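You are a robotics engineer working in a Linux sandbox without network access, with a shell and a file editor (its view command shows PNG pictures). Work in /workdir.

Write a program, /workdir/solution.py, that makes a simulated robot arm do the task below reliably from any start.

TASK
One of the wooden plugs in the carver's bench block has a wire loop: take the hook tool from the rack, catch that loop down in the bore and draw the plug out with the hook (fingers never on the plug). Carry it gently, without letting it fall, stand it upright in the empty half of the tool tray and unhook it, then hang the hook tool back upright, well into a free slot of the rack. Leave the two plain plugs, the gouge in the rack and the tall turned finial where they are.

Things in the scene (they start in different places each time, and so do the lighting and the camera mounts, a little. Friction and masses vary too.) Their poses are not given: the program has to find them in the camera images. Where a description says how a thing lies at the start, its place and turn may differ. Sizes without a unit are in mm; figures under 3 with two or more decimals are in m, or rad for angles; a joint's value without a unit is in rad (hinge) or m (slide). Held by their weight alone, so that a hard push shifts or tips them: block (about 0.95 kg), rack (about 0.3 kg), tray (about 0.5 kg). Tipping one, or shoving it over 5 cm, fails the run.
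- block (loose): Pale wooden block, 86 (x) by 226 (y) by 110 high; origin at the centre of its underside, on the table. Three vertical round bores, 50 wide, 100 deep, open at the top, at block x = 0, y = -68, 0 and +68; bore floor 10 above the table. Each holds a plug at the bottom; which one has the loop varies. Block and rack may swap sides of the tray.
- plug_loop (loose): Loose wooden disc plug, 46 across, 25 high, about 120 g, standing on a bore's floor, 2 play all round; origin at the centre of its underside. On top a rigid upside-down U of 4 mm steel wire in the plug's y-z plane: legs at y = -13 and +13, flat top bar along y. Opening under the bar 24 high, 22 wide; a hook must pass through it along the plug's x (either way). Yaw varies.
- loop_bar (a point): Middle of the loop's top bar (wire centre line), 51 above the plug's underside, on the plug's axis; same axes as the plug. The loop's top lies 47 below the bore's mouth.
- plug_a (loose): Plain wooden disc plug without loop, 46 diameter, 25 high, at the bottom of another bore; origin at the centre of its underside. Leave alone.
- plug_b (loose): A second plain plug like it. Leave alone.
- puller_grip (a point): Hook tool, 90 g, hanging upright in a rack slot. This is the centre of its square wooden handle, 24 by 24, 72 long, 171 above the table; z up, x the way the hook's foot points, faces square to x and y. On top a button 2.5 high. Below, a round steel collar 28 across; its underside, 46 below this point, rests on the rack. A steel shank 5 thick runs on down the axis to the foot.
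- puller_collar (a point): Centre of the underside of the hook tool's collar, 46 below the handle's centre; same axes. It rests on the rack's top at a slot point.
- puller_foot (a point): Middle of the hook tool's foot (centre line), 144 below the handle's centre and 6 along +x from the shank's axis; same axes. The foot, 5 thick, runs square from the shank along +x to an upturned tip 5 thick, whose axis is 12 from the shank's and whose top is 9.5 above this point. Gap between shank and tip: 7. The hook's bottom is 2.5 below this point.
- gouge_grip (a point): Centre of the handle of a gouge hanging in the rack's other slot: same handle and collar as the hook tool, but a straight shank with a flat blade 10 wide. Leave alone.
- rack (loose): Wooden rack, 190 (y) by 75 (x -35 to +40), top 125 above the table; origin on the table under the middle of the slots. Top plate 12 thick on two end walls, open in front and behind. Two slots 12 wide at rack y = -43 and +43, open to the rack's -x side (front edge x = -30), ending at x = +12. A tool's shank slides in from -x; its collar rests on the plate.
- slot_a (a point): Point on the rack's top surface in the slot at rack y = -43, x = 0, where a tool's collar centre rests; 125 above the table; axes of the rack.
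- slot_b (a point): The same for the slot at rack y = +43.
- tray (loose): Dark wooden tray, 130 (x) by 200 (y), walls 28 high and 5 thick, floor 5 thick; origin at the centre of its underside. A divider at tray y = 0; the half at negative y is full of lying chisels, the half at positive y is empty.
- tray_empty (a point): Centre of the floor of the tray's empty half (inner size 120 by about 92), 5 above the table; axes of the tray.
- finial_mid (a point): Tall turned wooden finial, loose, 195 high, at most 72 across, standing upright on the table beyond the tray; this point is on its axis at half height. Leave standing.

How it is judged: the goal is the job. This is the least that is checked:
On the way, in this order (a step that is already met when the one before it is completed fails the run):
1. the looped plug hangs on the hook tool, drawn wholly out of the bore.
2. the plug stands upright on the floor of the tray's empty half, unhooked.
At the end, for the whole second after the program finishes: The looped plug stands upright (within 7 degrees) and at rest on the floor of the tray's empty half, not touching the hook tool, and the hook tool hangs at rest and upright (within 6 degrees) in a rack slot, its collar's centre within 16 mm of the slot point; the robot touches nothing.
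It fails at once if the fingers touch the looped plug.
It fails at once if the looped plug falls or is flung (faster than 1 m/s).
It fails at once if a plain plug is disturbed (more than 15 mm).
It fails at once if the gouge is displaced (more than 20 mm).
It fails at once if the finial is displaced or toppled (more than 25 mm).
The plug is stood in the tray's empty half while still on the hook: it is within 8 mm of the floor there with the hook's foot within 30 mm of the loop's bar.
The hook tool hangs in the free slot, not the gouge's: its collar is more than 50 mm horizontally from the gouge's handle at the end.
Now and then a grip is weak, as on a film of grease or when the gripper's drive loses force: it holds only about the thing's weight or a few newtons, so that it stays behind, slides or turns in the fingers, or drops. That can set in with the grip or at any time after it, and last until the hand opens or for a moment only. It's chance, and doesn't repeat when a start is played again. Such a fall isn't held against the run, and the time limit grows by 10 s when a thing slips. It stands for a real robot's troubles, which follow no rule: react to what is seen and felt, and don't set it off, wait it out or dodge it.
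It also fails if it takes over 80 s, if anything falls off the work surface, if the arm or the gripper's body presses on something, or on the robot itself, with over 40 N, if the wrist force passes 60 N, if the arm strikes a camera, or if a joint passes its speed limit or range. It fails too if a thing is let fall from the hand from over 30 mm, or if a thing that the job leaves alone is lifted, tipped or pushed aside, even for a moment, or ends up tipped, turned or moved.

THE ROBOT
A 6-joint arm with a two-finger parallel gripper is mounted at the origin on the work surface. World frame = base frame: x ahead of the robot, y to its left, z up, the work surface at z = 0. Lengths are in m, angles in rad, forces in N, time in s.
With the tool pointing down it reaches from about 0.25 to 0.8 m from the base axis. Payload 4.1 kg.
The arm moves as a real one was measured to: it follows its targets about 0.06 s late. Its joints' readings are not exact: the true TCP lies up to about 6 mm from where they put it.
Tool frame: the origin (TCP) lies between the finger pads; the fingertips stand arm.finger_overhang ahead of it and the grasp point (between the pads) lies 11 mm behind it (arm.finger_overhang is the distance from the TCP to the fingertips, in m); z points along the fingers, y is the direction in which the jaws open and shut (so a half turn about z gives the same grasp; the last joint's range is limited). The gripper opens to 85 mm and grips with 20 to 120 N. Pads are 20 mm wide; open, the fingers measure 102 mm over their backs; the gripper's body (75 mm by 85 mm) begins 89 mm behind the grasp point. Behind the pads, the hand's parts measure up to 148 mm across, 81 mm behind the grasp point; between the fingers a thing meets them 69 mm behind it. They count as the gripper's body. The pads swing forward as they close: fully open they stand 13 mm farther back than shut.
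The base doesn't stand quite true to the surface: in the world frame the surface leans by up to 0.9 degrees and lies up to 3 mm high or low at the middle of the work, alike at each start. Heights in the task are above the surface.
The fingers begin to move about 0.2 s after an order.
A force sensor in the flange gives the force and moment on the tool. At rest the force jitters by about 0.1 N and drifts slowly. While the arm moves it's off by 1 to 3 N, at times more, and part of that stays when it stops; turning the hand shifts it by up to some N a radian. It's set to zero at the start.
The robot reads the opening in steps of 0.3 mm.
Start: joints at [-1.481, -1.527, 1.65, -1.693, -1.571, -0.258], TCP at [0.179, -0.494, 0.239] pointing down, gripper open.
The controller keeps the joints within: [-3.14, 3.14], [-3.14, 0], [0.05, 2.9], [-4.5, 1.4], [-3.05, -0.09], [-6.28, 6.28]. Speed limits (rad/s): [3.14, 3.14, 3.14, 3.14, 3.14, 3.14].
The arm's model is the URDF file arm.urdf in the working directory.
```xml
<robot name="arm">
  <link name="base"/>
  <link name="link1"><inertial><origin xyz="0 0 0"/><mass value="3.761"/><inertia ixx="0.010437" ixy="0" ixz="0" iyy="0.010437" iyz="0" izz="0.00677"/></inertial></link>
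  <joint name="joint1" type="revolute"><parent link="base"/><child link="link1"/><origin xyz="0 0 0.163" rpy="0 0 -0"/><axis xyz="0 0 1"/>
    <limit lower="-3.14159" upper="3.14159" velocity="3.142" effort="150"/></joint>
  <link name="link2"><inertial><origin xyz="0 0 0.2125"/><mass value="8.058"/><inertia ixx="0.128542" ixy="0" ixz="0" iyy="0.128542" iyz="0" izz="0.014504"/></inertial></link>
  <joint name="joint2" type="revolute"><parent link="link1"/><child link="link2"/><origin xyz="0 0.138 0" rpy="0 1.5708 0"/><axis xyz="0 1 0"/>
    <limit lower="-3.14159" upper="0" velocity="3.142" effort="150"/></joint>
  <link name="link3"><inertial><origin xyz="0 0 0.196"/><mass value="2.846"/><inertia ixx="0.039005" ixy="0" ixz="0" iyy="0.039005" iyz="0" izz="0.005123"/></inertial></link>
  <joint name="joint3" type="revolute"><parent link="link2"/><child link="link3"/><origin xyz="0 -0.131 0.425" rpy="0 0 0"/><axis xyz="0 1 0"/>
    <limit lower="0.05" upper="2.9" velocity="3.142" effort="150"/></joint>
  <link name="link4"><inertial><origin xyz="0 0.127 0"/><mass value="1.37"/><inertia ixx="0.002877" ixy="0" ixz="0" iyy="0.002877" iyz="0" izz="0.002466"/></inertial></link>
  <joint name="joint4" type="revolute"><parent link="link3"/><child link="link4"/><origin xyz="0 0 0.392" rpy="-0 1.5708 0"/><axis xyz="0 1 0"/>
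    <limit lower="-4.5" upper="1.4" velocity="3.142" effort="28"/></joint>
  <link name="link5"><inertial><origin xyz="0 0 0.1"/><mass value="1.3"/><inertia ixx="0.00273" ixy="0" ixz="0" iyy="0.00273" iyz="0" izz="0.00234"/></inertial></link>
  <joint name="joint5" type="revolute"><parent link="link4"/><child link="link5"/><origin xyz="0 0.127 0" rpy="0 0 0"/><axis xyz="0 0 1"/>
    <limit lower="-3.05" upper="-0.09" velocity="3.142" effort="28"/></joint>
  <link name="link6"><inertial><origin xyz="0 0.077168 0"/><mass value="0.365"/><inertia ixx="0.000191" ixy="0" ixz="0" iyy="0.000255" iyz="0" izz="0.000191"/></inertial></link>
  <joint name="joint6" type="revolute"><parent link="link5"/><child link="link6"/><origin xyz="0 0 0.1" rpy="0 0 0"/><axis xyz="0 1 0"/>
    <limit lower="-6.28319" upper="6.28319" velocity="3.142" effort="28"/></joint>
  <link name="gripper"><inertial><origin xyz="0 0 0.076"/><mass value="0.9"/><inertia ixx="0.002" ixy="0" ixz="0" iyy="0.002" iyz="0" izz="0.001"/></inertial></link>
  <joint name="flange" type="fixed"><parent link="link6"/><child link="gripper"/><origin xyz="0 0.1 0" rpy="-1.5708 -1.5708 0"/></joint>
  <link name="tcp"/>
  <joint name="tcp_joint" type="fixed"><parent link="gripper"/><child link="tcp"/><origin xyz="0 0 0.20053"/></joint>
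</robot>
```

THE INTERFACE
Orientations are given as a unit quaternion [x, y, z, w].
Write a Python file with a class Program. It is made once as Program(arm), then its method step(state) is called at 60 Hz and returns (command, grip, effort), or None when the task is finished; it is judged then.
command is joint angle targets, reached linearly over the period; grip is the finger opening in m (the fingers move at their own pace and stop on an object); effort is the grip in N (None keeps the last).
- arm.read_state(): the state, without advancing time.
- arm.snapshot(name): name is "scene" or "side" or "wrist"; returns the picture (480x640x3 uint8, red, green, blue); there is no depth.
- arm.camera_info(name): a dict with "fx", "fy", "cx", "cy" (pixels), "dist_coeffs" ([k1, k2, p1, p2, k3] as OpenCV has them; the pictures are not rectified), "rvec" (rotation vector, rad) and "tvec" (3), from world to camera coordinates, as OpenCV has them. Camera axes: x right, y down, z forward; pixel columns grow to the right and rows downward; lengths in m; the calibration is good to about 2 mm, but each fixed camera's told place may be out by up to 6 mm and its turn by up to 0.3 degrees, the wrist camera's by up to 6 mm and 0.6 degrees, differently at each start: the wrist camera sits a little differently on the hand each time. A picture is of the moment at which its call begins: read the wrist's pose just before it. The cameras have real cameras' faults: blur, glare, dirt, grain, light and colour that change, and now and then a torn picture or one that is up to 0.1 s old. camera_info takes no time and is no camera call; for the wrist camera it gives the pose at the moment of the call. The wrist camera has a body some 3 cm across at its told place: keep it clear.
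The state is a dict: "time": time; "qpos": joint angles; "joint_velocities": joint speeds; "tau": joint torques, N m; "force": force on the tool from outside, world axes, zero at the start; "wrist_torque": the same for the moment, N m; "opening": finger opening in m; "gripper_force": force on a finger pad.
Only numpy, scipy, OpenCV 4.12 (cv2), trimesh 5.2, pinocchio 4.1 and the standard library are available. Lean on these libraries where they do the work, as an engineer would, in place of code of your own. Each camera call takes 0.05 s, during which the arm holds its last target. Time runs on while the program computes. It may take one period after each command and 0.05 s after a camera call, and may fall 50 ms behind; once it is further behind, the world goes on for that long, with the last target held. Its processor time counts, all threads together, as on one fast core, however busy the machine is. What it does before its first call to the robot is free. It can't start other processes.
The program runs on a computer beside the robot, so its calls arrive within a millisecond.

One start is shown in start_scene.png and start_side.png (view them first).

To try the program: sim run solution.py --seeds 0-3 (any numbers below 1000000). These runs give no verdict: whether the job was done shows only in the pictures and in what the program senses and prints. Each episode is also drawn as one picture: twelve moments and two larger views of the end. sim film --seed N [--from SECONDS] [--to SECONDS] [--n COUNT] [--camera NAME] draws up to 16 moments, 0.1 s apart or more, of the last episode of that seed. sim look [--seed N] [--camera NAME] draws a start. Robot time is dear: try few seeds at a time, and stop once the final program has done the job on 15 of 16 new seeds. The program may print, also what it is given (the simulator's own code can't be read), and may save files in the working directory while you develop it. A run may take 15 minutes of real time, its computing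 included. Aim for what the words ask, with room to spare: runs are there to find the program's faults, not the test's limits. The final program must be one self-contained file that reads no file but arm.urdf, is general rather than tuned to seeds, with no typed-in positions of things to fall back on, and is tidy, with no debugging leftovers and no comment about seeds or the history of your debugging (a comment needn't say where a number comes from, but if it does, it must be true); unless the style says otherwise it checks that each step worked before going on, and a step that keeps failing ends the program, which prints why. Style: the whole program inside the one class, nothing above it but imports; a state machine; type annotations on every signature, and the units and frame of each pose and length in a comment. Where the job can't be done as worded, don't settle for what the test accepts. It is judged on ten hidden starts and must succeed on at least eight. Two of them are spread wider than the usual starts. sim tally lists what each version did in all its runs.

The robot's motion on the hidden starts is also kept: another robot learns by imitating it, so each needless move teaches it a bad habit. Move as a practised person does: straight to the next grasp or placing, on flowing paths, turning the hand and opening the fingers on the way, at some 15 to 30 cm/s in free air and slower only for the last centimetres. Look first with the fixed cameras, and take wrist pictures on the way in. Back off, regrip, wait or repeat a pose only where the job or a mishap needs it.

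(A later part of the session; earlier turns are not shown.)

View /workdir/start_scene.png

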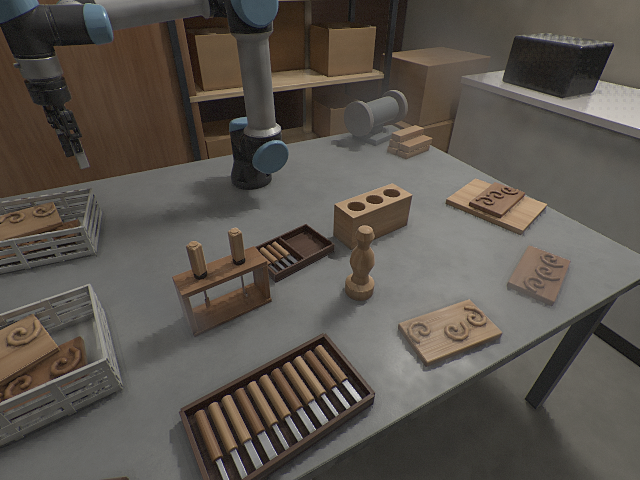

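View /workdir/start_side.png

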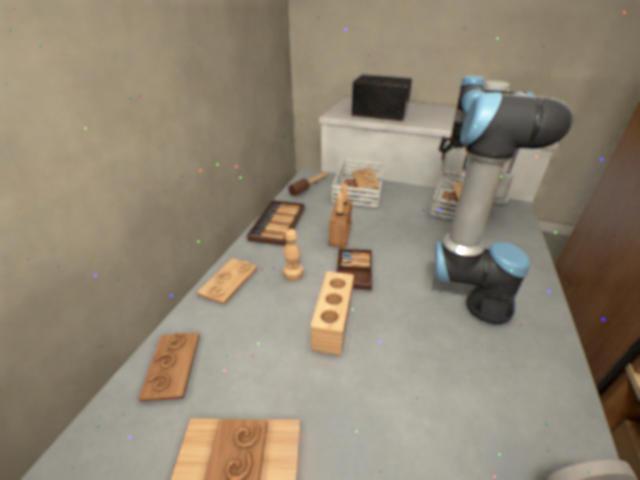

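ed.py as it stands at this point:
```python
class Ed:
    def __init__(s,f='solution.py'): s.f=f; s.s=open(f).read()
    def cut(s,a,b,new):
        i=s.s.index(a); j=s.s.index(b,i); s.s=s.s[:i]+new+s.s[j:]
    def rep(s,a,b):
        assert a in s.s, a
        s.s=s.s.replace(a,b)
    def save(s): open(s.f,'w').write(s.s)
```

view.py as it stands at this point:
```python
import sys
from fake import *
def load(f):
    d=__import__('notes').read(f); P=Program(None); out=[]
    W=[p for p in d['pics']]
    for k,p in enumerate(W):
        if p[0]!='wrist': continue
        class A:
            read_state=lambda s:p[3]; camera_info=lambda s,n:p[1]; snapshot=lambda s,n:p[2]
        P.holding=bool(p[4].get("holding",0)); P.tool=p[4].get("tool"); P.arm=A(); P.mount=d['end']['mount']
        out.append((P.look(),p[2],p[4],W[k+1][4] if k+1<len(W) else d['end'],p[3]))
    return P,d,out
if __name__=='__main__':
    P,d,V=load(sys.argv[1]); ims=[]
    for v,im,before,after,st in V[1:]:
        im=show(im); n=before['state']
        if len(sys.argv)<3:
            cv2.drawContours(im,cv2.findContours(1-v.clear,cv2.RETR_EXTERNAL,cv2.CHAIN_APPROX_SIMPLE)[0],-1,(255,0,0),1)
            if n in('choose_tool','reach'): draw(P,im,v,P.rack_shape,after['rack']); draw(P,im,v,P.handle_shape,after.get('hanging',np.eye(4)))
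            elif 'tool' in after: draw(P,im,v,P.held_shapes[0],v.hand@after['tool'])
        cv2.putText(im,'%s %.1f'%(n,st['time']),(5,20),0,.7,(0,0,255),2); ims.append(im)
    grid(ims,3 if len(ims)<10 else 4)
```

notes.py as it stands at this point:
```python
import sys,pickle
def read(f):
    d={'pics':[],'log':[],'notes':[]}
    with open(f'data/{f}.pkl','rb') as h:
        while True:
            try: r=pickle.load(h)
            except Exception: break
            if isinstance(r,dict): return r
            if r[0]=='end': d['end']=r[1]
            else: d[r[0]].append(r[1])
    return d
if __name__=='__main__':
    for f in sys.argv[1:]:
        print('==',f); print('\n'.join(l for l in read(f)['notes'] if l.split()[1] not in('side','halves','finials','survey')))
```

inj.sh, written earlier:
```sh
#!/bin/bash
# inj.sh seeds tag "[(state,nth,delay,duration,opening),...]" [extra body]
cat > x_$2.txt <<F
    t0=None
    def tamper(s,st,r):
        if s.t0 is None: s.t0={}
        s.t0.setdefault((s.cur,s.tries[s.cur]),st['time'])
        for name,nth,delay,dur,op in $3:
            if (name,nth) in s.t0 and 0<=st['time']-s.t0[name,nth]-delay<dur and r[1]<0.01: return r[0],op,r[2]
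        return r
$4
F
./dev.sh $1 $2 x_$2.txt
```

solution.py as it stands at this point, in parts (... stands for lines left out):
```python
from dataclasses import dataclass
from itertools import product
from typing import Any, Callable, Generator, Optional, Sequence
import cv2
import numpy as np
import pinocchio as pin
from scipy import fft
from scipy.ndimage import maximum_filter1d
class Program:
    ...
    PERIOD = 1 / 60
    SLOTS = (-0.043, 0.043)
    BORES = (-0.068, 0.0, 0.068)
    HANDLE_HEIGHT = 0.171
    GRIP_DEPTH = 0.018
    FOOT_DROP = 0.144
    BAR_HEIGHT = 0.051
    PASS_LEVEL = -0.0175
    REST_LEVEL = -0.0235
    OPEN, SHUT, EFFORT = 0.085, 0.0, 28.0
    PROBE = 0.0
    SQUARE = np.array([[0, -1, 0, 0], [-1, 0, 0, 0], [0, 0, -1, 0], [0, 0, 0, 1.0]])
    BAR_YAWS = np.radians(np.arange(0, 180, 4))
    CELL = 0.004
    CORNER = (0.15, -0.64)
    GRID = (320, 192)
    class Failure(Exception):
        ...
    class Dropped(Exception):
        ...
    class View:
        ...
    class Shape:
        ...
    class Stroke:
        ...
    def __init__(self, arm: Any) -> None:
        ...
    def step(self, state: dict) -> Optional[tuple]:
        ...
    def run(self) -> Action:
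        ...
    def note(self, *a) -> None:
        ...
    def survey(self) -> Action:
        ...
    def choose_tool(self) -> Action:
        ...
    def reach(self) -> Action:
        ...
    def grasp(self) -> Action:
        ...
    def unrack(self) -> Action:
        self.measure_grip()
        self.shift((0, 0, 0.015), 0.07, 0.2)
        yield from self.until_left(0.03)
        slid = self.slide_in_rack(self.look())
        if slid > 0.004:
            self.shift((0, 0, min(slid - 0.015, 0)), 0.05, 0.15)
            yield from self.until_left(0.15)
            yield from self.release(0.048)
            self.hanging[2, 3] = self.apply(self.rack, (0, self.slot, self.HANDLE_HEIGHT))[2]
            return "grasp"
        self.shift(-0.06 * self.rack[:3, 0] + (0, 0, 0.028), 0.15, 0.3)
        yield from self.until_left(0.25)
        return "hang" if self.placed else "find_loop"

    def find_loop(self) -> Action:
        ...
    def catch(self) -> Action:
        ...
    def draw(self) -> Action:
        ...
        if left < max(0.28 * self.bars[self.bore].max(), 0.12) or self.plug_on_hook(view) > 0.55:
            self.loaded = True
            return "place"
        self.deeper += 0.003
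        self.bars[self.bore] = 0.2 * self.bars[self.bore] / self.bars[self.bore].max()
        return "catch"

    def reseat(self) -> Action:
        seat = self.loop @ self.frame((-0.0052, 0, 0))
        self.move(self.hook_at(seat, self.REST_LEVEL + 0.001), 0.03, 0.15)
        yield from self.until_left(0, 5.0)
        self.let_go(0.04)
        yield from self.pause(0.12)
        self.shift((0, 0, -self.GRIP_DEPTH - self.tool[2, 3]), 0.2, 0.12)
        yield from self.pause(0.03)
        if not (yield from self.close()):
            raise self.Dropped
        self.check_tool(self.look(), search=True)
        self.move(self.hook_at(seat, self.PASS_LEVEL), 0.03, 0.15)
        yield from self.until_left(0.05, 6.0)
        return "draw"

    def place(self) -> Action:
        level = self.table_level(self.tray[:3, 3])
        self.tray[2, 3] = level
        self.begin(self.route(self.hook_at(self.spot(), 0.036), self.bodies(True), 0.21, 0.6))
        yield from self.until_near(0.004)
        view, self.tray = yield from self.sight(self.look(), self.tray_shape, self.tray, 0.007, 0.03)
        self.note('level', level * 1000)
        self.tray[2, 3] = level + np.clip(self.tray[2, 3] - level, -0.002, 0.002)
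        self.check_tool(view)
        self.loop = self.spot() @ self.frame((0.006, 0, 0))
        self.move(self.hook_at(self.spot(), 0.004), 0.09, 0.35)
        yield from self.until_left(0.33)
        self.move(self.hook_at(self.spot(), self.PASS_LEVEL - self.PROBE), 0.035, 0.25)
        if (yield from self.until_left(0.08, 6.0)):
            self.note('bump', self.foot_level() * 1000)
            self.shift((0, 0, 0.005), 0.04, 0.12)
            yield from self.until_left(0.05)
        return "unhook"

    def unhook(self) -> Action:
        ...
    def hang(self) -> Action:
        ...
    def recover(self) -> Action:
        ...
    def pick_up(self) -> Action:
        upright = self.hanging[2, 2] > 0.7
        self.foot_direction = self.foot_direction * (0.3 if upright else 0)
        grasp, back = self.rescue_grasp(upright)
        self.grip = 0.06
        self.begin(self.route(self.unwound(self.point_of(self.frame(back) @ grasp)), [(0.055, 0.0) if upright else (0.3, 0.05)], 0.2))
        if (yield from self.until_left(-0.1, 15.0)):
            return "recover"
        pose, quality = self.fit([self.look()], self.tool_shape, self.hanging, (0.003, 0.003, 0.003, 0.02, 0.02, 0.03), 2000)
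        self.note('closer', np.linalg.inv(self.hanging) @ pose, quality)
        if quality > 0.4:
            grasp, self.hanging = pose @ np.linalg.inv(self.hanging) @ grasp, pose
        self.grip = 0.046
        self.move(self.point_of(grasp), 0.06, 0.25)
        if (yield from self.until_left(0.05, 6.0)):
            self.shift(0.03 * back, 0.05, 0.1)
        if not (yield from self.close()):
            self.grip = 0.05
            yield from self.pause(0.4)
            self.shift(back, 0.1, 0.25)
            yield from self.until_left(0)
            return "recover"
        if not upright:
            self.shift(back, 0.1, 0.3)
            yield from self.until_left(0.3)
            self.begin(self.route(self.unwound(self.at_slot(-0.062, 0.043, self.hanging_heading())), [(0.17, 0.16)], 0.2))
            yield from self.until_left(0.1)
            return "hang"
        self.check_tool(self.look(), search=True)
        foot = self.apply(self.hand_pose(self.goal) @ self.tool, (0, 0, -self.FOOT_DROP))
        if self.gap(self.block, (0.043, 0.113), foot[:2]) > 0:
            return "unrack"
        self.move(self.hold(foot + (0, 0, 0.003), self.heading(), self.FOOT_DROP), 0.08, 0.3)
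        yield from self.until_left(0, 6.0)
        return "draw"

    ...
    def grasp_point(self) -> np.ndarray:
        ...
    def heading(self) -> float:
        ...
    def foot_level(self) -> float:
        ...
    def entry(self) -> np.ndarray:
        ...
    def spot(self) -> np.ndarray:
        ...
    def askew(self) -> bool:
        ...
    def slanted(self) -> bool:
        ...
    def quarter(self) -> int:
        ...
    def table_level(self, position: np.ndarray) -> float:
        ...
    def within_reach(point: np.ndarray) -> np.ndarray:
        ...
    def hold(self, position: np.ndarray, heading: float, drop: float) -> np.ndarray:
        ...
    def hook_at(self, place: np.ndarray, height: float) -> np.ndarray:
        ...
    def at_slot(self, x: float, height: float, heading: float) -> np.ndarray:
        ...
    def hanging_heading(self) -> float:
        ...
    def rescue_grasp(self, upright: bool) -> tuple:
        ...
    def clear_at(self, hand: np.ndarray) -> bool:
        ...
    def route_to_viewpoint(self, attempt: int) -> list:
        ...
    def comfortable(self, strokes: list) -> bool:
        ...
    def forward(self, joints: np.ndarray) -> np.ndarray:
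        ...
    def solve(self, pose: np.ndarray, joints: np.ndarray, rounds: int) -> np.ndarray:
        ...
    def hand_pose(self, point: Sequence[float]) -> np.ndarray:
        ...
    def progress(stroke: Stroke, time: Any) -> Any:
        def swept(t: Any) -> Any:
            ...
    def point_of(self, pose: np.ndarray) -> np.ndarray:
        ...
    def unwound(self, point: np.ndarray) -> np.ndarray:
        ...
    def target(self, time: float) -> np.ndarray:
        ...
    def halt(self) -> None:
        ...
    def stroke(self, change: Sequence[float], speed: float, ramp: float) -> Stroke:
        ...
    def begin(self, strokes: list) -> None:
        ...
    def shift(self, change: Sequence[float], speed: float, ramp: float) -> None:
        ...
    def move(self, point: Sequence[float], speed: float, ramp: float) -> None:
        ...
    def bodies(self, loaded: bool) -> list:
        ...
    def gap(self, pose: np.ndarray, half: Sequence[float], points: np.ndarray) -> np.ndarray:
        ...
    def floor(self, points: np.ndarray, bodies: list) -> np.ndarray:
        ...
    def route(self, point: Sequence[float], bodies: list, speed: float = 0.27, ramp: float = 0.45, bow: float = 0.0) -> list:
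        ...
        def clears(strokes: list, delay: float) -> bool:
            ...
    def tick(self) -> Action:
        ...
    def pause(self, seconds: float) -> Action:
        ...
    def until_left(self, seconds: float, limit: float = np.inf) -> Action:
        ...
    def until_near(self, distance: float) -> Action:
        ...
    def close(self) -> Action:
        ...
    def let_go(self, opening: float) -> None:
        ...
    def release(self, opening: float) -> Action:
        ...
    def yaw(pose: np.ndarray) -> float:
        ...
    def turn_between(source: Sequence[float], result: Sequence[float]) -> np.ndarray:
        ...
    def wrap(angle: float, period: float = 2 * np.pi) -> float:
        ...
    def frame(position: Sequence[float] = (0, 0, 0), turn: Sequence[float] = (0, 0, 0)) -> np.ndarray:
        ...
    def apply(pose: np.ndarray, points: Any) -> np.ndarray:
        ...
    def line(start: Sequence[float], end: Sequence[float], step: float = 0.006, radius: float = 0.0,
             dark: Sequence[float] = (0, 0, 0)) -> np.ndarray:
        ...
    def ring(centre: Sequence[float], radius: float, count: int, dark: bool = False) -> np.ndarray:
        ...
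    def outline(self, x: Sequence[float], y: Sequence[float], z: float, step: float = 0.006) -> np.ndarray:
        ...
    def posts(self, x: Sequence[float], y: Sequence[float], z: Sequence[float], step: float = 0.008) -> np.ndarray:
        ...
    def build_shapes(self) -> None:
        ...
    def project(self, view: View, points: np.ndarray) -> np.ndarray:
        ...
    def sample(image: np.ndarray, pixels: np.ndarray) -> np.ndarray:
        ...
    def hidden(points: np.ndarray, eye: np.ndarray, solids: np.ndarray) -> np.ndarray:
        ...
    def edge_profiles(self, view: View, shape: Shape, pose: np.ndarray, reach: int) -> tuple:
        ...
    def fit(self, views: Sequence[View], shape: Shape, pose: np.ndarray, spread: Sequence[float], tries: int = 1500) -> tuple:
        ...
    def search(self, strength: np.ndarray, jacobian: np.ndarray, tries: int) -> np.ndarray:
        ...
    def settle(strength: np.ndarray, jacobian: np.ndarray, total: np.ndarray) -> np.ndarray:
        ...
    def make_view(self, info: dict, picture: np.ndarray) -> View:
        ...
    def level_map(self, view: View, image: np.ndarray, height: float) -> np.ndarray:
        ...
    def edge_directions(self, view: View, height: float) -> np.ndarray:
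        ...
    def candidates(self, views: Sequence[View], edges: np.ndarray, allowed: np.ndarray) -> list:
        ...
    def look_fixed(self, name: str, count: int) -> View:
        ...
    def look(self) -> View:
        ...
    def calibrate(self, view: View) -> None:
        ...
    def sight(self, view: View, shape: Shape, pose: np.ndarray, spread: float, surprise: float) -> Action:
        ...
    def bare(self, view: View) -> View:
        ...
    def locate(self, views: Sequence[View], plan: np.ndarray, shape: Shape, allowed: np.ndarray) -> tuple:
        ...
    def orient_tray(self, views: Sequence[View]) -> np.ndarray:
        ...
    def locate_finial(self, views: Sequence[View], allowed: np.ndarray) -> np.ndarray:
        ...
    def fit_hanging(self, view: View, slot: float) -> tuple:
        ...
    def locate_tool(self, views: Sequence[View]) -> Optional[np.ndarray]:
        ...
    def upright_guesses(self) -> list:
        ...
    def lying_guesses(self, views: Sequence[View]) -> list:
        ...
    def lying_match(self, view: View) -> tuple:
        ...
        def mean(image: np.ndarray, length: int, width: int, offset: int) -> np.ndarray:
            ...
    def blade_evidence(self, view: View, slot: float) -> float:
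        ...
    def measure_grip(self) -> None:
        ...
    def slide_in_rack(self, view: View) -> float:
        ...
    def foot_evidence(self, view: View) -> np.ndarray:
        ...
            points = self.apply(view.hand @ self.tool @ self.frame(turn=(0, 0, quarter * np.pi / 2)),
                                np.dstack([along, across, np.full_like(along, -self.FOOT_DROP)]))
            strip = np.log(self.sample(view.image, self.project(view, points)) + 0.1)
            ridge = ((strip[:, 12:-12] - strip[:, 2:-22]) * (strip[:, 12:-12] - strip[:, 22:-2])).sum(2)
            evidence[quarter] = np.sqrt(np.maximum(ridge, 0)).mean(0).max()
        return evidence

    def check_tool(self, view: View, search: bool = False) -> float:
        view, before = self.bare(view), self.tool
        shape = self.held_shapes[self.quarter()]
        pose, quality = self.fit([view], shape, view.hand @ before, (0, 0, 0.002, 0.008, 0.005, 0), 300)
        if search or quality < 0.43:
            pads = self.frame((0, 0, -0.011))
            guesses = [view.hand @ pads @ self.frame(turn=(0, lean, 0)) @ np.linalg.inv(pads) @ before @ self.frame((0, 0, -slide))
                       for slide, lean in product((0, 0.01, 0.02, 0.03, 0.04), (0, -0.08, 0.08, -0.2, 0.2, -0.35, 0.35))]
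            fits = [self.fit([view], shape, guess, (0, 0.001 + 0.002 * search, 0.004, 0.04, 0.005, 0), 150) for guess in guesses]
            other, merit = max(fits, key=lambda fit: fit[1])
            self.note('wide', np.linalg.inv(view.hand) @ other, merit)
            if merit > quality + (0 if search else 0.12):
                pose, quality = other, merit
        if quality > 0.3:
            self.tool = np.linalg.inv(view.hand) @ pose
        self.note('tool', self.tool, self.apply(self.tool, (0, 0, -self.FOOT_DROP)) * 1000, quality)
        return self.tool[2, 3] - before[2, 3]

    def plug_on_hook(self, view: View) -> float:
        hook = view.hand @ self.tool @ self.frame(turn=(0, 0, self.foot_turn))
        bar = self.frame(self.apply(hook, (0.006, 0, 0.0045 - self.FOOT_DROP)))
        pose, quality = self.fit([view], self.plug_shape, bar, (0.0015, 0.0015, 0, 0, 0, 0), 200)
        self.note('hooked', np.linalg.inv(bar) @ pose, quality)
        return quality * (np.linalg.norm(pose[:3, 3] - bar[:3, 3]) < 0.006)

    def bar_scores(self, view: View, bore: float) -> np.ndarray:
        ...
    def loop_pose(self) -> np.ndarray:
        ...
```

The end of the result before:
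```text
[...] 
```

```bash
cd /workdir && cat > e1.py <<'E'
from ed import Ed
e=Ed()
e.cut("    def check_tool(","    def plug_on_hook(",'''    def fit_held(self, view: View, pivot: np.ndarray, slides: Sequence[float], leans: Sequence[float], spread: Sequence[float]) -> tuple:
        fits = []
        shape = self.held_shapes[self.quarter()]
        for slide, lean in product(slides, leans):
            centre = self.apply(np.linalg.inv(self.tool), pivot) + (0, 0, slide)
            centred = self.Shape(shape.edges - np.r_[centre, np.zeros(7)], shape.solids - centre[:, None])
            guess = view.hand @ self.frame(pivot, (0, lean, 0)) @ self.frame(turn=pin.log3(self.tool[:3, :3]))
            pose, quality = self.fit([self.bare(view)], centred, guess, (0, 0, *spread, 0.005, 0), 200)
            fits.append((np.linalg.inv(view.hand) @ pose @ self.frame(-centre), quality))
        return max(fits, key=lambda fit: fit[1])

    def check_tool(self, view: View) -> float:
        before, pads = self.tool, np.array([self.tool[0, 3], 0, -0.011])
        pose, quality = self.fit_held(view, pads, [0], [0], (0.002, 0.008))
        if quality < 0.43:
            other, merit = self.fit_held(view, pads, (0, 0.01, 0.02, 0.03, 0.04), (0, -0.08, 0.08, -0.2, 0.2, -0.35, 0.35), (0.004, 0.04))
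            self.note('wide', other, merit)
            if merit > quality + 0.12:
                pose, quality = other, merit
        if quality > 0.3:
            self.tool = pose
        self.note('tool', self.tool, self.apply(self.tool, (0, 0, -self.FOOT_DROP)) * 1000, quality)
        return self.tool[2, 3] - before[2, 3]

''')
e.cut("    def reseat(self)","    def place(self)",'''    def reseat(self) -> Action:
        seat = self.loop @ self.frame((-0.0052, 0, 0))
        self.move(self.hook_at(seat, self.REST_LEVEL), 0.03, 0.15)
        yield from self.until_left(0, 5.0)
        self.let_go(0.04)
        yield from self.pause(0.12)
        self.shift((0, 0, -self.GRIP_DEPTH - self.tool[2, 3]), 0.2, 0.12)
        yield from self.pause(0.03)
        if not (yield from self.close()):
            raise self.Dropped
        foot = self.apply(self.tool, (0, 0, -self.FOOT_DROP))
        self.tool, q = self.fit_held(self.look(), foot, [0], np.linspace(-0.12, 0.12, 9), (0.001, 0.02))
        self.note('tool', self.tool, q)
        self.move(self.hook_at(seat, self.PASS_LEVEL), 0.03, 0.15)
        yield from self.until_left(0.05, 6.0)
        return "draw"

''')
e.rep("        self.check_tool(self.look(), search=True)\n        foot =","        self.measure_grip()\n        foot =")
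e.save()
E
python3 e1.py; grep -n "search=True" solution.py
cat > ct.py <<'E'
from view import *
for f in sys.argv[1:]:
    P,d,V=load(f); print('==',f); P.note=lambda k,*a: print('  ',k,vec(a[0]),round(a[-1],2)); P.foot_turn=0; tool=None; last=None
    for v,im,b,a,st in V:
        n=b['state']
        if n=='unrack': P.tool=a['tool']
        elif n=='reseat':
            P.tool=P.frame((P.tool[0,3],0,-0.018))@P.SQUARE
            P.tool,q=P.fit_held(v,P.apply(P.tool,(0,0,-0.144)),[0],np.linspace(-0.12,0.12,9),(0.001,0.02)); print(n,vec(P.tool),q)
        elif b['holding'] and n in('find_loop','catch','draw','place','unhook','hang'):
            print(n,end=''); t=time.process_time(); P.check_tool(v)
E
python3 ct.py wa_3 de_2 r_2 r_3
```

```text
== wa_3
find_loop   tool [   0.2   -0.   -17.2 -179.3   -0.   -90. ] 0.64
find_loop   tool [   0.2    0.   -16.8 -179.5    0.   -90. ] 0.54
catch   tool [   0.2   -0.   -17.2 -179.3   -0.2  -90. ] 0.54
draw   wide [  -0.2   -0.     0.8 -179.1    0.1  -90. ] 0.67
   tool [  -0.2   -0.     0.8 -179.1    0.1  -90. ] 0.67
reseat [   2.7   -0.8  -18.6 -178.8   -0.3  -90. ] 0.4503740072250366
draw   tool [   2.9   -0.8  -20.  -177.5   -0.1  -90. ] 0.61
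draw   tool [   3.    -0.8  -20.3 -177.4   -0.1  -90. ] 0.65
place   tool [   3.    -0.8  -20.5 -177.1   -0.2  -90. ] 0.68
unhook   tool [   3.    -0.9  -20.2 -177.3   -0.5  -90. ] 0.49
hang   tool [   3.    -0.9  -20.3 -177.4   -0.5  -90. ] 0.43
== de_2
find_loop   tool [  -0.    -0.   -10.1 -179.9   -0.1  -90. ] 0.65
catch   tool [ -0.   -0.  -10.2 180.   -0.  -90. ] 0.44
reseat [ -4.    0.3 -16.2 178.3   0.1 -90. ] 0.5135205984115601
draw   wide [ -11.4    0.2   14.7 -164.6    0.1  -90. ] 0.58
   tool [ -11.4    0.2   14.7 -164.6    0.1  -90. ] 0.58
== r_2
find_loop   tool [ -0.1  -0.  -18.9 180.   -0.1 -90. ] 0.64
catch   tool [ -0.1   0.  -18.8 179.8   0.  -90. ] 0.5
draw   tool [  -0.1   -0.   -19.  -179.9   -0.2  -90. ] 0.5
draw   tool [ -0.1  -0.  -18.6 179.6  -0.  -90. ] 0.48
place   tool [  -0.1   -0.   -18.8 -180.    -0.1  -90. ] 0.47
unhook   tool [ -0.1  -0.  -18.6 179.7  -0.4 -90. ] 0.44
hang   tool [ -0.1  -0.  -18.9 179.9  -0.3 -90. ] 0.63
== r_3
find_loop   tool [   1.5    0.   -19.2 -179.     0.   -90. ] 0.62
find_loop   tool [   1.5    0.   -18.9 -179.1    0.1  -90. ] 0.48
catch   tool [   1.5   -0.   -19.2 -178.9   -0.   -90. ] 0.49
draw   tool [   1.5    0.   -19.4 -178.7    0.1  -90. ] 0.58
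draw   tool [   1.6    0.   -19.6 -178.6    0.2  -90. ] 0.57
place   tool [   1.6    0.   -19.7 -178.5    0.1  -90. ] 0.7
unhook   tool [   1.5   -0.   -19.3 -178.8   -0.3  -90. ] 0.58
hang   wide [  -4.1    0.2   16.  -170.1   -0.3  -90. ] 0.47
   tool [   1.6   -0.   -19.8 -178.4   -0.   -90. ] 0.42
```

```bash
cd /workdir && cat > e1.py <<'E'
from ed import Ed
e=Ed()
e.rep("(0, 0, *spread, 0.005, 0), 200)","(0, 0, *spread, 0), 200)")
e.rep("[0], [0], (0.002, 0.008))","[0], [0], (0.002, 0.008, 0.005))")
e.rep("(0.004, 0.04))","(0.004, 0.04, 0.005))")
e.rep("9), (0.001, 0.02))","9), (0.001, 0.02, 0))")
e.save()
E
python3 e1.py
cat > ct2.py <<'E'
from view import *
for f in sys.argv[1:]:
    P,d,V=load(f); P.foot_turn=0; out=[]
    for v,im,b,a,st in V:
        n=b['state']
        if b.get('holding',0) and n in('find_loop','catch','draw','place','unhook','hang'):
            P.tool=b['tool']; pads=np.array([P.tool[0,3],0,-0.011]); P.foot_turn=float(b.get('foot_turn',0))
            _,q=P.fit_held(v,pads,[0],[0],(0.002,0.008,0.005))
            p,m=P.fit_held(v,pads,(0.013,0.02,0.03,0.04),(0,-0.08,0.08,-0.2,0.2,-0.35,0.35),(0.004,0.04,0.005))
            p2,m2=P.fit_held(v,pads,(0.013,0.02,0.03,0.04),(0,),(0.004,0.02,0.005))
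            out.append('%.2f/%.2f/%.2f(%.0f)'%(q,m,m2,(p2-P.tool)[2,3]*1e3))
    print(f,' '.join(out))
E
python3 ct2.py r_0 r_1 r_2 r_3 p_7 p_8 wa_3 de_2 dc_9
```

```text
r_0 0.70/0.70/0.70(1) 0.65/0.65/0.65(0) 0.59/0.61/0.60(-0) 0.54/0.55/0.55(0) 0.52/0.52/0.52(-0) 0.59/0.60/0.59(0) 0.69/0.69/0.69(0)
r_1 0.65/0.73/0.66(-0) 0.54/0.56/0.54(0) 0.55/0.49/0.56(-0) 0.57/0.58/0.57(0) 0.65/0.64/0.63(-0) 0.67/0.72/0.68(0) 0.54/0.53/0.51(-0)
r_2 0.64/0.68/0.64(-1) 0.50/0.44/0.48(0) 0.50/0.50/0.50(-0) 0.49/0.49/0.49(0) 0.45/0.50/0.46(-0) 0.44/0.47/0.46(0) 0.63/0.67/0.67(-0)
r_3 0.62/0.67/0.62(-1) 0.48/0.49/0.48(0) 0.49/0.49/0.49(-0) 0.58/0.65/0.58(-0) 0.58/0.60/0.57(-0) 0.69/0.70/0.69(-0) 0.59/0.56/0.36(20) 0.42/0.44/0.45(-0)
p_7 0.65/0.67/0.65(-0) 0.73/0.73/0.73(0) 0.56/0.56/0.56(-0) 0.50/0.50/0.50(-0) 0.72/0.72/0.72(0) 0.58/0.58/0.58(-0) 0.57/0.57/0.57(-0) 0.56/0.56/0.56(0) 0.62/0.63/0.62(0) 0.63/0.63/0.63(0) 0.62/0.62/0.62(-0) 0.62/0.63/0.63(-0) 0.52/0.52/0.52(-0)
p_8 0.65/0.65/0.66(-0) 0.53/0.54/0.53(0) 0.59/0.60/0.62(-0) 0.59/0.56/0.56(0) 0.58/0.56/0.59(0) 0.60/0.57/0.62(0) 0.58/0.60/0.37(7)
wa_3 0.64/0.64/0.64(1) 0.54/0.57/0.54(0) 0.53/0.54/0.54(-0) 0.33/0.67/0.67(18) 0.66/0.65/0.65(-0) 0.63/0.64/0.64(0) 0.59/0.62/0.52(11) 0.51/0.50/0.49(0) 0.38/0.40/0.39(0)
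de_2 0.65/0.69/0.68(8) 0.43/0.47/0.32(5) 0.20/0.55/0.27(32)
dc_9 0.63/0.65/0.64(-0) 0.60/0.61/0.60(0) 0.61/0.56/0.56(0)
```

```bash
cd /workdir && sed -i 's/if merit > quality + 0.12:/if merit > max(quality + 0.12, 0.5):/' solution.py
./inj.sh 9 dc "[('draw',1,0.0,1.3,0.028)]" "    def grasp_point(s):
        s.foot_direction=s.foot_direction*0
        return _Base.grasp_point(s)+(0,0,0,np.pi/2)"; python3 notes.py dc_9 | cut -c1-200 | tail -n +8; python3 view.py dc_9
```

```text
seed 9: ran (31.72 s, 1.16 s of it while the program computed)
  peaks (forces smoothed over 0.04 s; joint_speed as a share of its limit): {'wrist_N': 22.39, 'joint_speed': 0.43}
  printed:
seed 9 drawn, picture: /workdir/pics/film_39_9.png
1 run
2.08 reach
4.15 sight [443.2, -384.5, -3.3, 0.3, -0.1, -18.1] 0.58
4.15 yaw -21.98 -18.00 3.60
4.15 hanging [1.0, 43.1, 171.0, -0.0, 0.0, -21.4] 0.53
4.15 grasp
5.28 grip 23.94 28.79
5.28 unrack
5.28 grip [-0.2, 0.0, -18.0, -180.0, 0.0, -90.0] 0.67
5.73 slide 0.13 (0.64 0.64 0.64)
6.28 find_loop
9.23 sight [622.6, 187.2, -3.0, -0.2, 0.1, 17.3] 0.70
9.23 tool [-0.3, -0.0, -17.5, 179.3, -0.1, -90.0] [1.5, 0.23, 126.48] 0.55
9.23 bars [0.23, 0.02, 0.05]
9.23 catch
10.38 sight [621.8, 187.8, -2.4, 0.3, 0.1, 17.2] 0.73
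10.38 tool [-0.3, -0.0, -18.2, 179.7, -0.2, -90.0] [0.59, 0.55, 125.75] 0.57
10.38 feet [0.0, 0.0, 0.0, 1.37] [0.0, 0.0, 0.0, 0.73]
10.38 loop [0.0, -68.0, 61.0, 0.0, 0.0, -108.2] 0.49
12.13 draw
12.93 wide [0.5, 0.3, 2.2, 178.1, -0.8, -90.0] 0.44
12.93 tool [-0.2, -0.1, -21.2, 180.0, -0.5, -90.0] [-0.16, 1.18, 122.78] 0.37
13.74 recover
16.16 found [646.8, 174.9, 166.1, -25.4, -0.7, -9.7] 0.57
16.16 pick_up
18.34 closer [1.3, -1.4, 0.6, 1.1, 0.5, -0.8] 0.50
20.04 grip 23.40 32.19
20.04 grip [1.2, 0.0, -16.0, 180.0, 0.0, -90.0] 0.53
20.34 felt [-0.38, 3.55, 5.02]
20.34 draw
20.38 felt [-3.4, -11.83, -0.85]
20.39 felt [3.78, 4.67, -0.8]
20.39 draw
20.41 felt [1.76, 11.04, -3.43]
20.44 felt [-2.42, -7.45, -0.31]
20.44 draw
21.24 tool [1.3, -0.0, -16.3, -179.2, -0.1, -90.0] [-0.8, 0.27, 127.71] 0.50
22.46 tool [1.3, -0.0, -16.1, -179.2, -0.2, -90.0] [-0.81, 0.57, 127.91] 0.50
22.46 left -0.17 0.49
22.46 place
23.98 sight [554.7, -63.7, -3.9, 0.0, -0.0, -16.5] 0.66
23.98 level -2.77
23.98 tool [1.2, -0.0, -16.9, -179.4, -0.2, -90.0] [-0.22, 0.58, 127.1] 0.55
25.23 unhook
26.14 tool [1.2, -0.0, -16.7, -179.4, -0.2, -90.0] [-0.21, 0.49, 127.27] 0.58
26.14 plug [0.7, 1.9, 0.0, 0.0, 0.0, -0.0] 0.74
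26.14 hooked [1.1, 0.3, 0.0, 0.0, 0.0, 0.0] 0.27
26.14 hang
28.26 tool [1.2, -0.0, -16.2, -179.5, -0.1, -90.0] [-0.06, 0.28, 127.79] 0.61
28.26 rack [-0.7, 0.1, -0.0, 0.0, 0.0, -0.0] 0.51
30.38 yaw 12.13 12.00 2.50
30.38 hanging [-0.4, 43.3, 171.0, 0.0, -0.0, 12.2] 0.37
30.38 END
```

View /workdir/pics/film_39_9.png

```bash
cd /workdir && python3 - <<'E'
from view import *
P,d,V=load('dc_9')
for st,q,g,cur in d['log']:
    if 19.85<st['time']<20.6: print('%.2f'%st['time'],cur,vec(P.forward(st['qpos'])),vec(P.forward(q))[:3],np.round(st['force'],1),'%.1f'%(st['opening']*1e3))
E
./inj.sh 0 df "[('catch',9,1.3,1.3,0.028)]" "    def grasp_point(s):
        s.foot_direction=s.foot_direction*0
        return _Base.grasp_point(s)+(0,0,0,-np.pi/2)"; python3 notes.py df_0 | cut -c1-200 | tail -n +8; python3 view.py df_0
```

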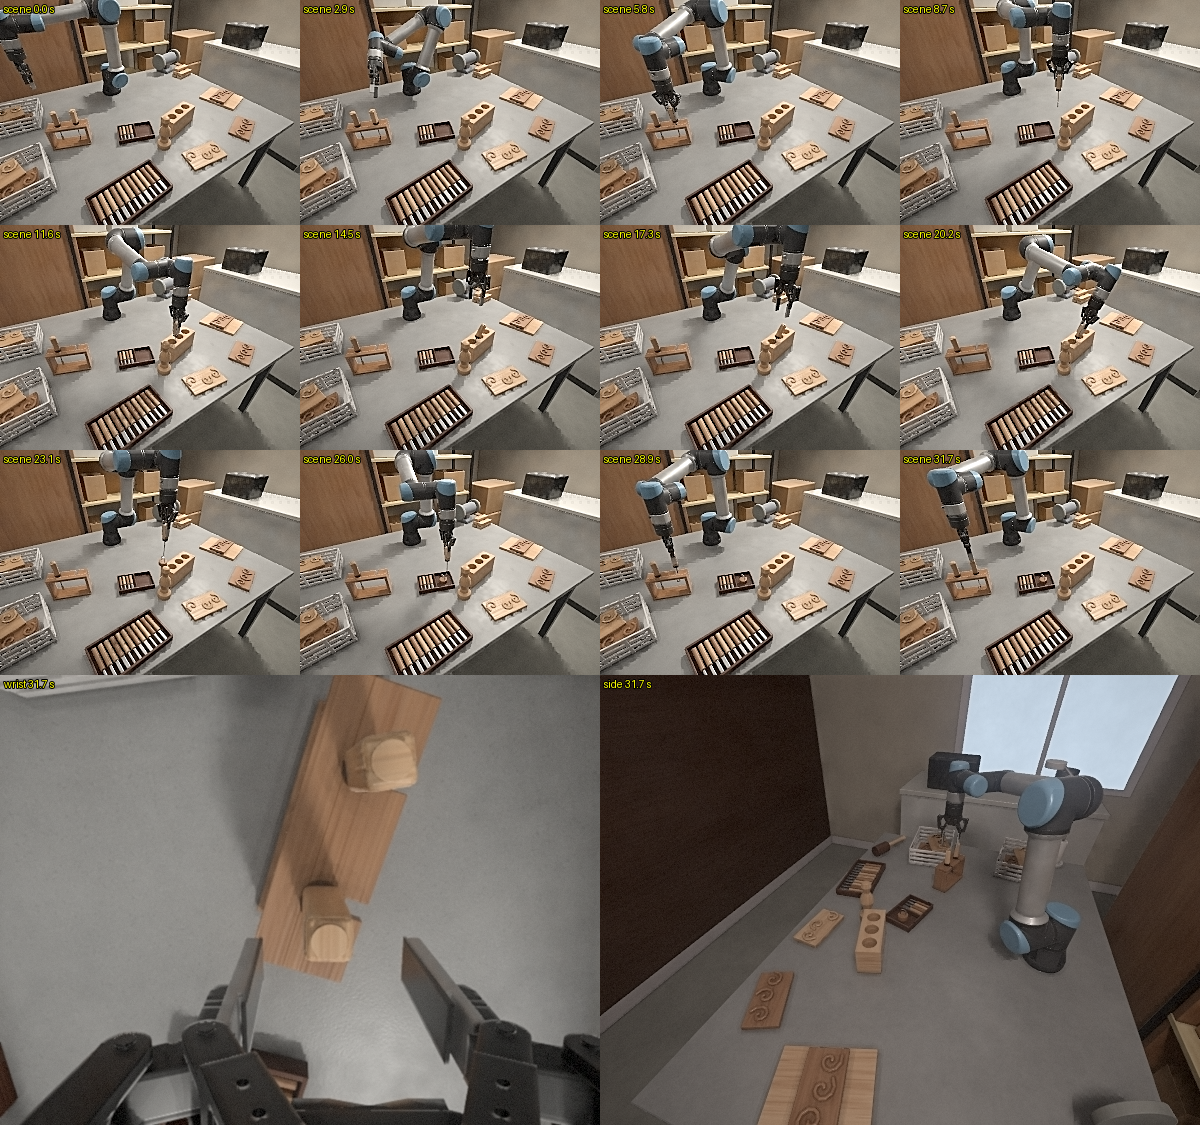

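```text
19.86 pick_up [ 646.8  167.1  152.8 -179.4  -24.3 -100.8] [646.8 167.2 152.8] [-0.9 -0.8  0.7] 37.7
19.88 pick_up [ 646.8  167.2  152.8 -179.4  -24.3 -100.8] [646.8 167.2 152.8] [-1.  -0.9  0.9] 35.0
19.89 pick_up [ 646.8  167.1  152.8 -179.4  -24.3 -100.8] [646.8 167.2 152.8] [-0.9 -1.   0.8] 32.5
19.91 pick_up [ 646.8  167.2  152.8 -179.4  -24.3 -100.8] [646.8 167.2 152.8] [-0.9 -1.2  0.9] 30.1
19.93 pick_up [ 646.8  167.2  152.8 -179.4  -24.3 -100.8] [646.8 167.2 152.8] [-0.9 -1.   0.9] 27.7
19.94 pick_up [ 646.8  167.2  152.8 -179.4  -24.3 -100.8] [646.8 167.2 152.8] [-1.8 -1.   1.1] 25.0
19.96 pick_up [ 646.8  167.2  152.8 -179.3  -24.3 -100.8] [646.8 167.2 152.8] [-2.2 -0.3  1.9] 23.4
19.98 pick_up [ 646.8  167.2  152.8 -179.3  -24.3 -100.8] [646.8 167.2 152.8] [-0.6  0.3  2. ] 23.4
19.99 pick_up [ 646.8  167.2  152.8 -179.3  -24.3 -100.8] [646.8 167.2 152.8] [-1.2 -0.4  1.5] 23.4
20.01 pick_up [ 646.8  167.2  152.8 -179.3  -24.3 -100.8] [646.8 167.2 152.8] [-1.2 -0.7  1.3] 23.4
20.02 pick_up [ 646.8  167.2  152.8 -179.3  -24.3 -100.8] [646.8 167.2 152.8] [-1.1 -0.3  1.1] 23.4
20.04 pick_up [ 646.8  167.2  152.8 -179.3  -24.3 -100.8] [646.8 167.2 152.8] [-0.9 -0.2  1.5] 23.4
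20.11 pick_up [ 646.8  167.2  152.8 -179.3  -24.3 -100.8] [646.8 167.1 152.8] [-1.2 -0.6  1.4] 23.4
20.12 pick_up [ 646.8  167.2  152.8 -179.3  -24.3 -100.8] [646.8 167.1 152.8] [-1.3 -0.4  1.3] 23.4
20.14 pick_up [ 646.8  167.2  152.8 -179.3  -24.3 -100.8] [646.8 166.9 152.8] [-1.  -0.1  1.2] 23.4
20.16 pick_up [ 646.8  167.2  152.8 -179.3  -24.3 -100.8] [646.8 166.7 152.9] [-1.2 -0.3  1.2] 23.4
20.18 pick_up [ 646.8  167.2  152.8 -179.3  -24.3 -100.8] [646.7 166.5 153. ] [-0.8  0.2  1.6] 23.4
20.19 pick_up [ 646.8  167.1  152.8 -179.3  -24.3 -100.8] [646.6 166.1 153.1] [-1.   0.4  1.6] 23.4
20.21 pick_up [ 646.8  167.   152.9 -179.4  -24.2 -100.8] [646.6 165.6 153.2] [-1.   0.5  1.9] 23.4
20.23 pick_up [ 646.7  166.9  152.8 -179.4  -24.1 -100.8] [646.5 165.  153.4] [-1.3  0.9  2. ] 23.4
20.24 pick_up [ 646.7  166.7  152.9 -179.4  -24.  -100.8] [646.4 164.3 153.6] [-0.5  1.2  1.9] 23.4
20.26 pick_up [ 646.6  166.4  153.  -179.4  -23.8 -100.8] [646.2 163.5 153.8] [-0.9  1.1  2.6] 23.4
20.27 pick_up [ 646.6  166.   153.1 -179.4  -23.6 -100.8] [646.1 162.7 154.1] [-0.6  1.7  3.6] 23.4
20.29 pick_up [ 646.5  165.5  153.3 -179.4  -23.3 -100.8] [645.9 161.7 154.3] [-0.8  1.9  4.7] 23.4
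20.31 pick_up [ 646.4  164.9  153.5 -179.4  -23.  -100.8] [645.8 160.6 154.6] [-1.1  2.3  5.6] 23.4
20.32 pick_up [ 646.3  164.2  153.8 -179.4  -22.6 -100.8] [645.6 159.5 155. ] [-1.1  3.3  6.2] 23.4
20.34 draw [ 646.2  163.3  154.1 -179.4  -22.2 -100.8] [646.2 163.3 154.1] [-1.3  3.5  6.7] 23.4
20.36 draw [ 646.1  162.5  154.5 -179.4  -21.8 -100.8] [646.2 163.3 154.2] [-1.7  5.2  7.3] 23.4
20.38 draw [ 645.9  161.8  154.9 -179.4  -21.6 -100.8] [645.9 161.8 154.9] [-4.7 -8.3  5.9] 23.4
20.39 draw [ 646.2  161.3  155.5 -179.3  -21.7 -100.9] [646.2 161.3 155.5] [-0.9 -3.6  5.1] 23.4
20.41 draw [ 646.4  161.6  155.6 -179.3  -21.8 -100.9] [646.4 161.6 155.6] [0.8 7.4 1.6] 23.4
20.43 draw [ 646.2  162.   155.3 -179.3  -21.7 -100.8] [646.4 161.6 155.6] [-1.2  3.3  1. ] 23.4
20.44 draw [ 646.2  161.9  155.4 -179.3  -21.7 -100.8] [646.2 161.9 155.4] [-1.6 -0.1  1.3] 23.4
20.46 draw [ 646.3  161.8  155.6 -179.3  -21.7 -100.9] [646.2 161.9 155.4] [-1.4 -0.4  1.2] 23.4
20.48 draw [ 646.3  161.7  155.7 -179.3  -21.7 -100.9] [646.2 161.9 155.5] [-1.2 -0.7  0.6] 23.4
20.49 draw [ 646.3  161.8  155.7 -179.3  -21.7 -100.9] [646.2 161.9 155.7] [-1.4 -0.4  0.5] 23.4
20.51 draw [ 646.3  161.9  155.7 -179.3  -21.7 -100.9] [646.2 161.9 156. ] [-1.  -0.5  0.5] 23.4
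20.52 draw [ 646.2  162.   155.7 -179.3  -21.7 -100.9] [646.2 161.9 156.3] [-1.3 -0.9  0.1] 23.4
20.54 draw [ 646.2  162.   155.7 -179.3  -21.7 -100.8] [646.2 161.9 156.8] [-1.1 -0.9 -0.1] 23.4
20.56 draw [ 646.1  162.   155.8 -179.3  -21.7 -100.8] [646.2 161.9 157.4] [-1.3 -1.  -0.9] 23.4
20.57 draw [ 646.1  162.   156.  -179.3  -21.7 -100.8] [646.2 161.9 158. ] [-1.3 -0.9 -1.1] 23.4
20.59 draw [ 646.1  162.   156.3 -179.3  -21.7 -100.8] [646.2 161.9 158.8] [-1.1 -0.4 -1.3] 23.4
seed 0: ran (28.15 s, 0.43 s of it while the program computed)
  peaks (forces smoothed over 0.04 s; joint_speed as a share of its limit): {'wrist_N': 3.1, 'joint_speed': 0.44}
  printed:
seed 0 drawn, picture: /workdir/pics/film_40_0.png
1 run
4.40 reach
6.00 sight [627.5, 221.4, -3.7, -0.2, -0.5, -22.2] 0.54
6.00 yaw 26.66 27.00 2.42
6.00 hanging [-1.7, -40.8, 171.0, -0.0, -0.0, 26.4] 0.35
6.00 grasp
7.08 grip 30.93 27.82
8.12 reach
8.12 sight [627.6, 221.5, -3.4, -0.0, -0.5, -22.3] 0.58
8.12 yaw -40.10 -42.00 4.92
8.12 hanging [-0.9, -39.1, 171.0, 0.0, -0.0, -40.1] 0.49
8.12 grasp
9.25 grip 23.40 28.91
9.25 unrack
9.25 grip [-0.5, 0.0, -18.0, -179.7, 0.0, -90.0] 0.53
9.70 slide -0.24 (0.55 0.55 0.54)
10.25 find_loop
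12.78 sight [575.6, -307.3, 0.9, -0.2, 0.0, 9.6] 0.53
12.78 tool [-0.6, 0.1, -17.3, 179.6, 0.4, -90.0] [0.37, -1.02, 126.74] 0.62
12.78 bars [0.41, 0.05, 0.03]
12.78 catch
14.22 sight [574.7, -305.7, -0.0, -0.2, -0.0, 9.5] 0.70
14.22 tool [-0.6, 0.1, -17.5, 179.6, 0.6, -90.0] [0.5, -1.4, 126.46] 0.65
14.22 feet [1.5, 0.0, -0.92, 0.0] [1.47, 0.0, 0.05, 0.28]
14.22 loop [0.4, -67.8, 61.0, 0.0, 0.0, -147.9] 0.81
15.98 draw
16.78 tool [-0.6, 0.0, -17.9, -180.0, 0.3, -90.0] [-0.6, -0.8, 126.11] 0.56
17.85 tool [-0.6, 0.1, -17.6, 179.7, 0.6, -90.0] [0.24, -1.49, 126.36] 0.52
17.85 left -0.11 0.81
17.85 place
20.93 sight [441.1, 103.4, -3.8, -0.2, 0.0, 12.5] 0.70
20.93 level -2.91
20.93 tool [-0.6, 0.1, -17.6, 179.7, 0.5, -90.0] [0.25, -1.17, 126.43] 0.54
22.18 unhook
23.10 tool [-0.6, 0.1, -17.5, 179.5, 0.5, -90.0] [0.56, -1.14, 126.46] 0.59
23.10 plug [-1.6, -1.8, 0.0, 0.0, 0.0, 0.0] 0.65
23.10 hooked [-1.0, -0.1, 0.0, 0.0, 0.0, 0.0] 0.26
23.10 hang
24.68 tool [-0.6, 0.1, -17.6, 179.5, 0.5, -90.0] [0.66, -1.19, 126.44] 0.68
24.68 rack [0.9, 0.0, -0.0, 0.0, 0.0, 0.0] 0.57
26.80 yaw -18.64 -21.00 2.46
26.80 hanging [-1.1, -42.9, 171.1, 0.0, 0.0, -18.8] 0.50
26.80 END
```

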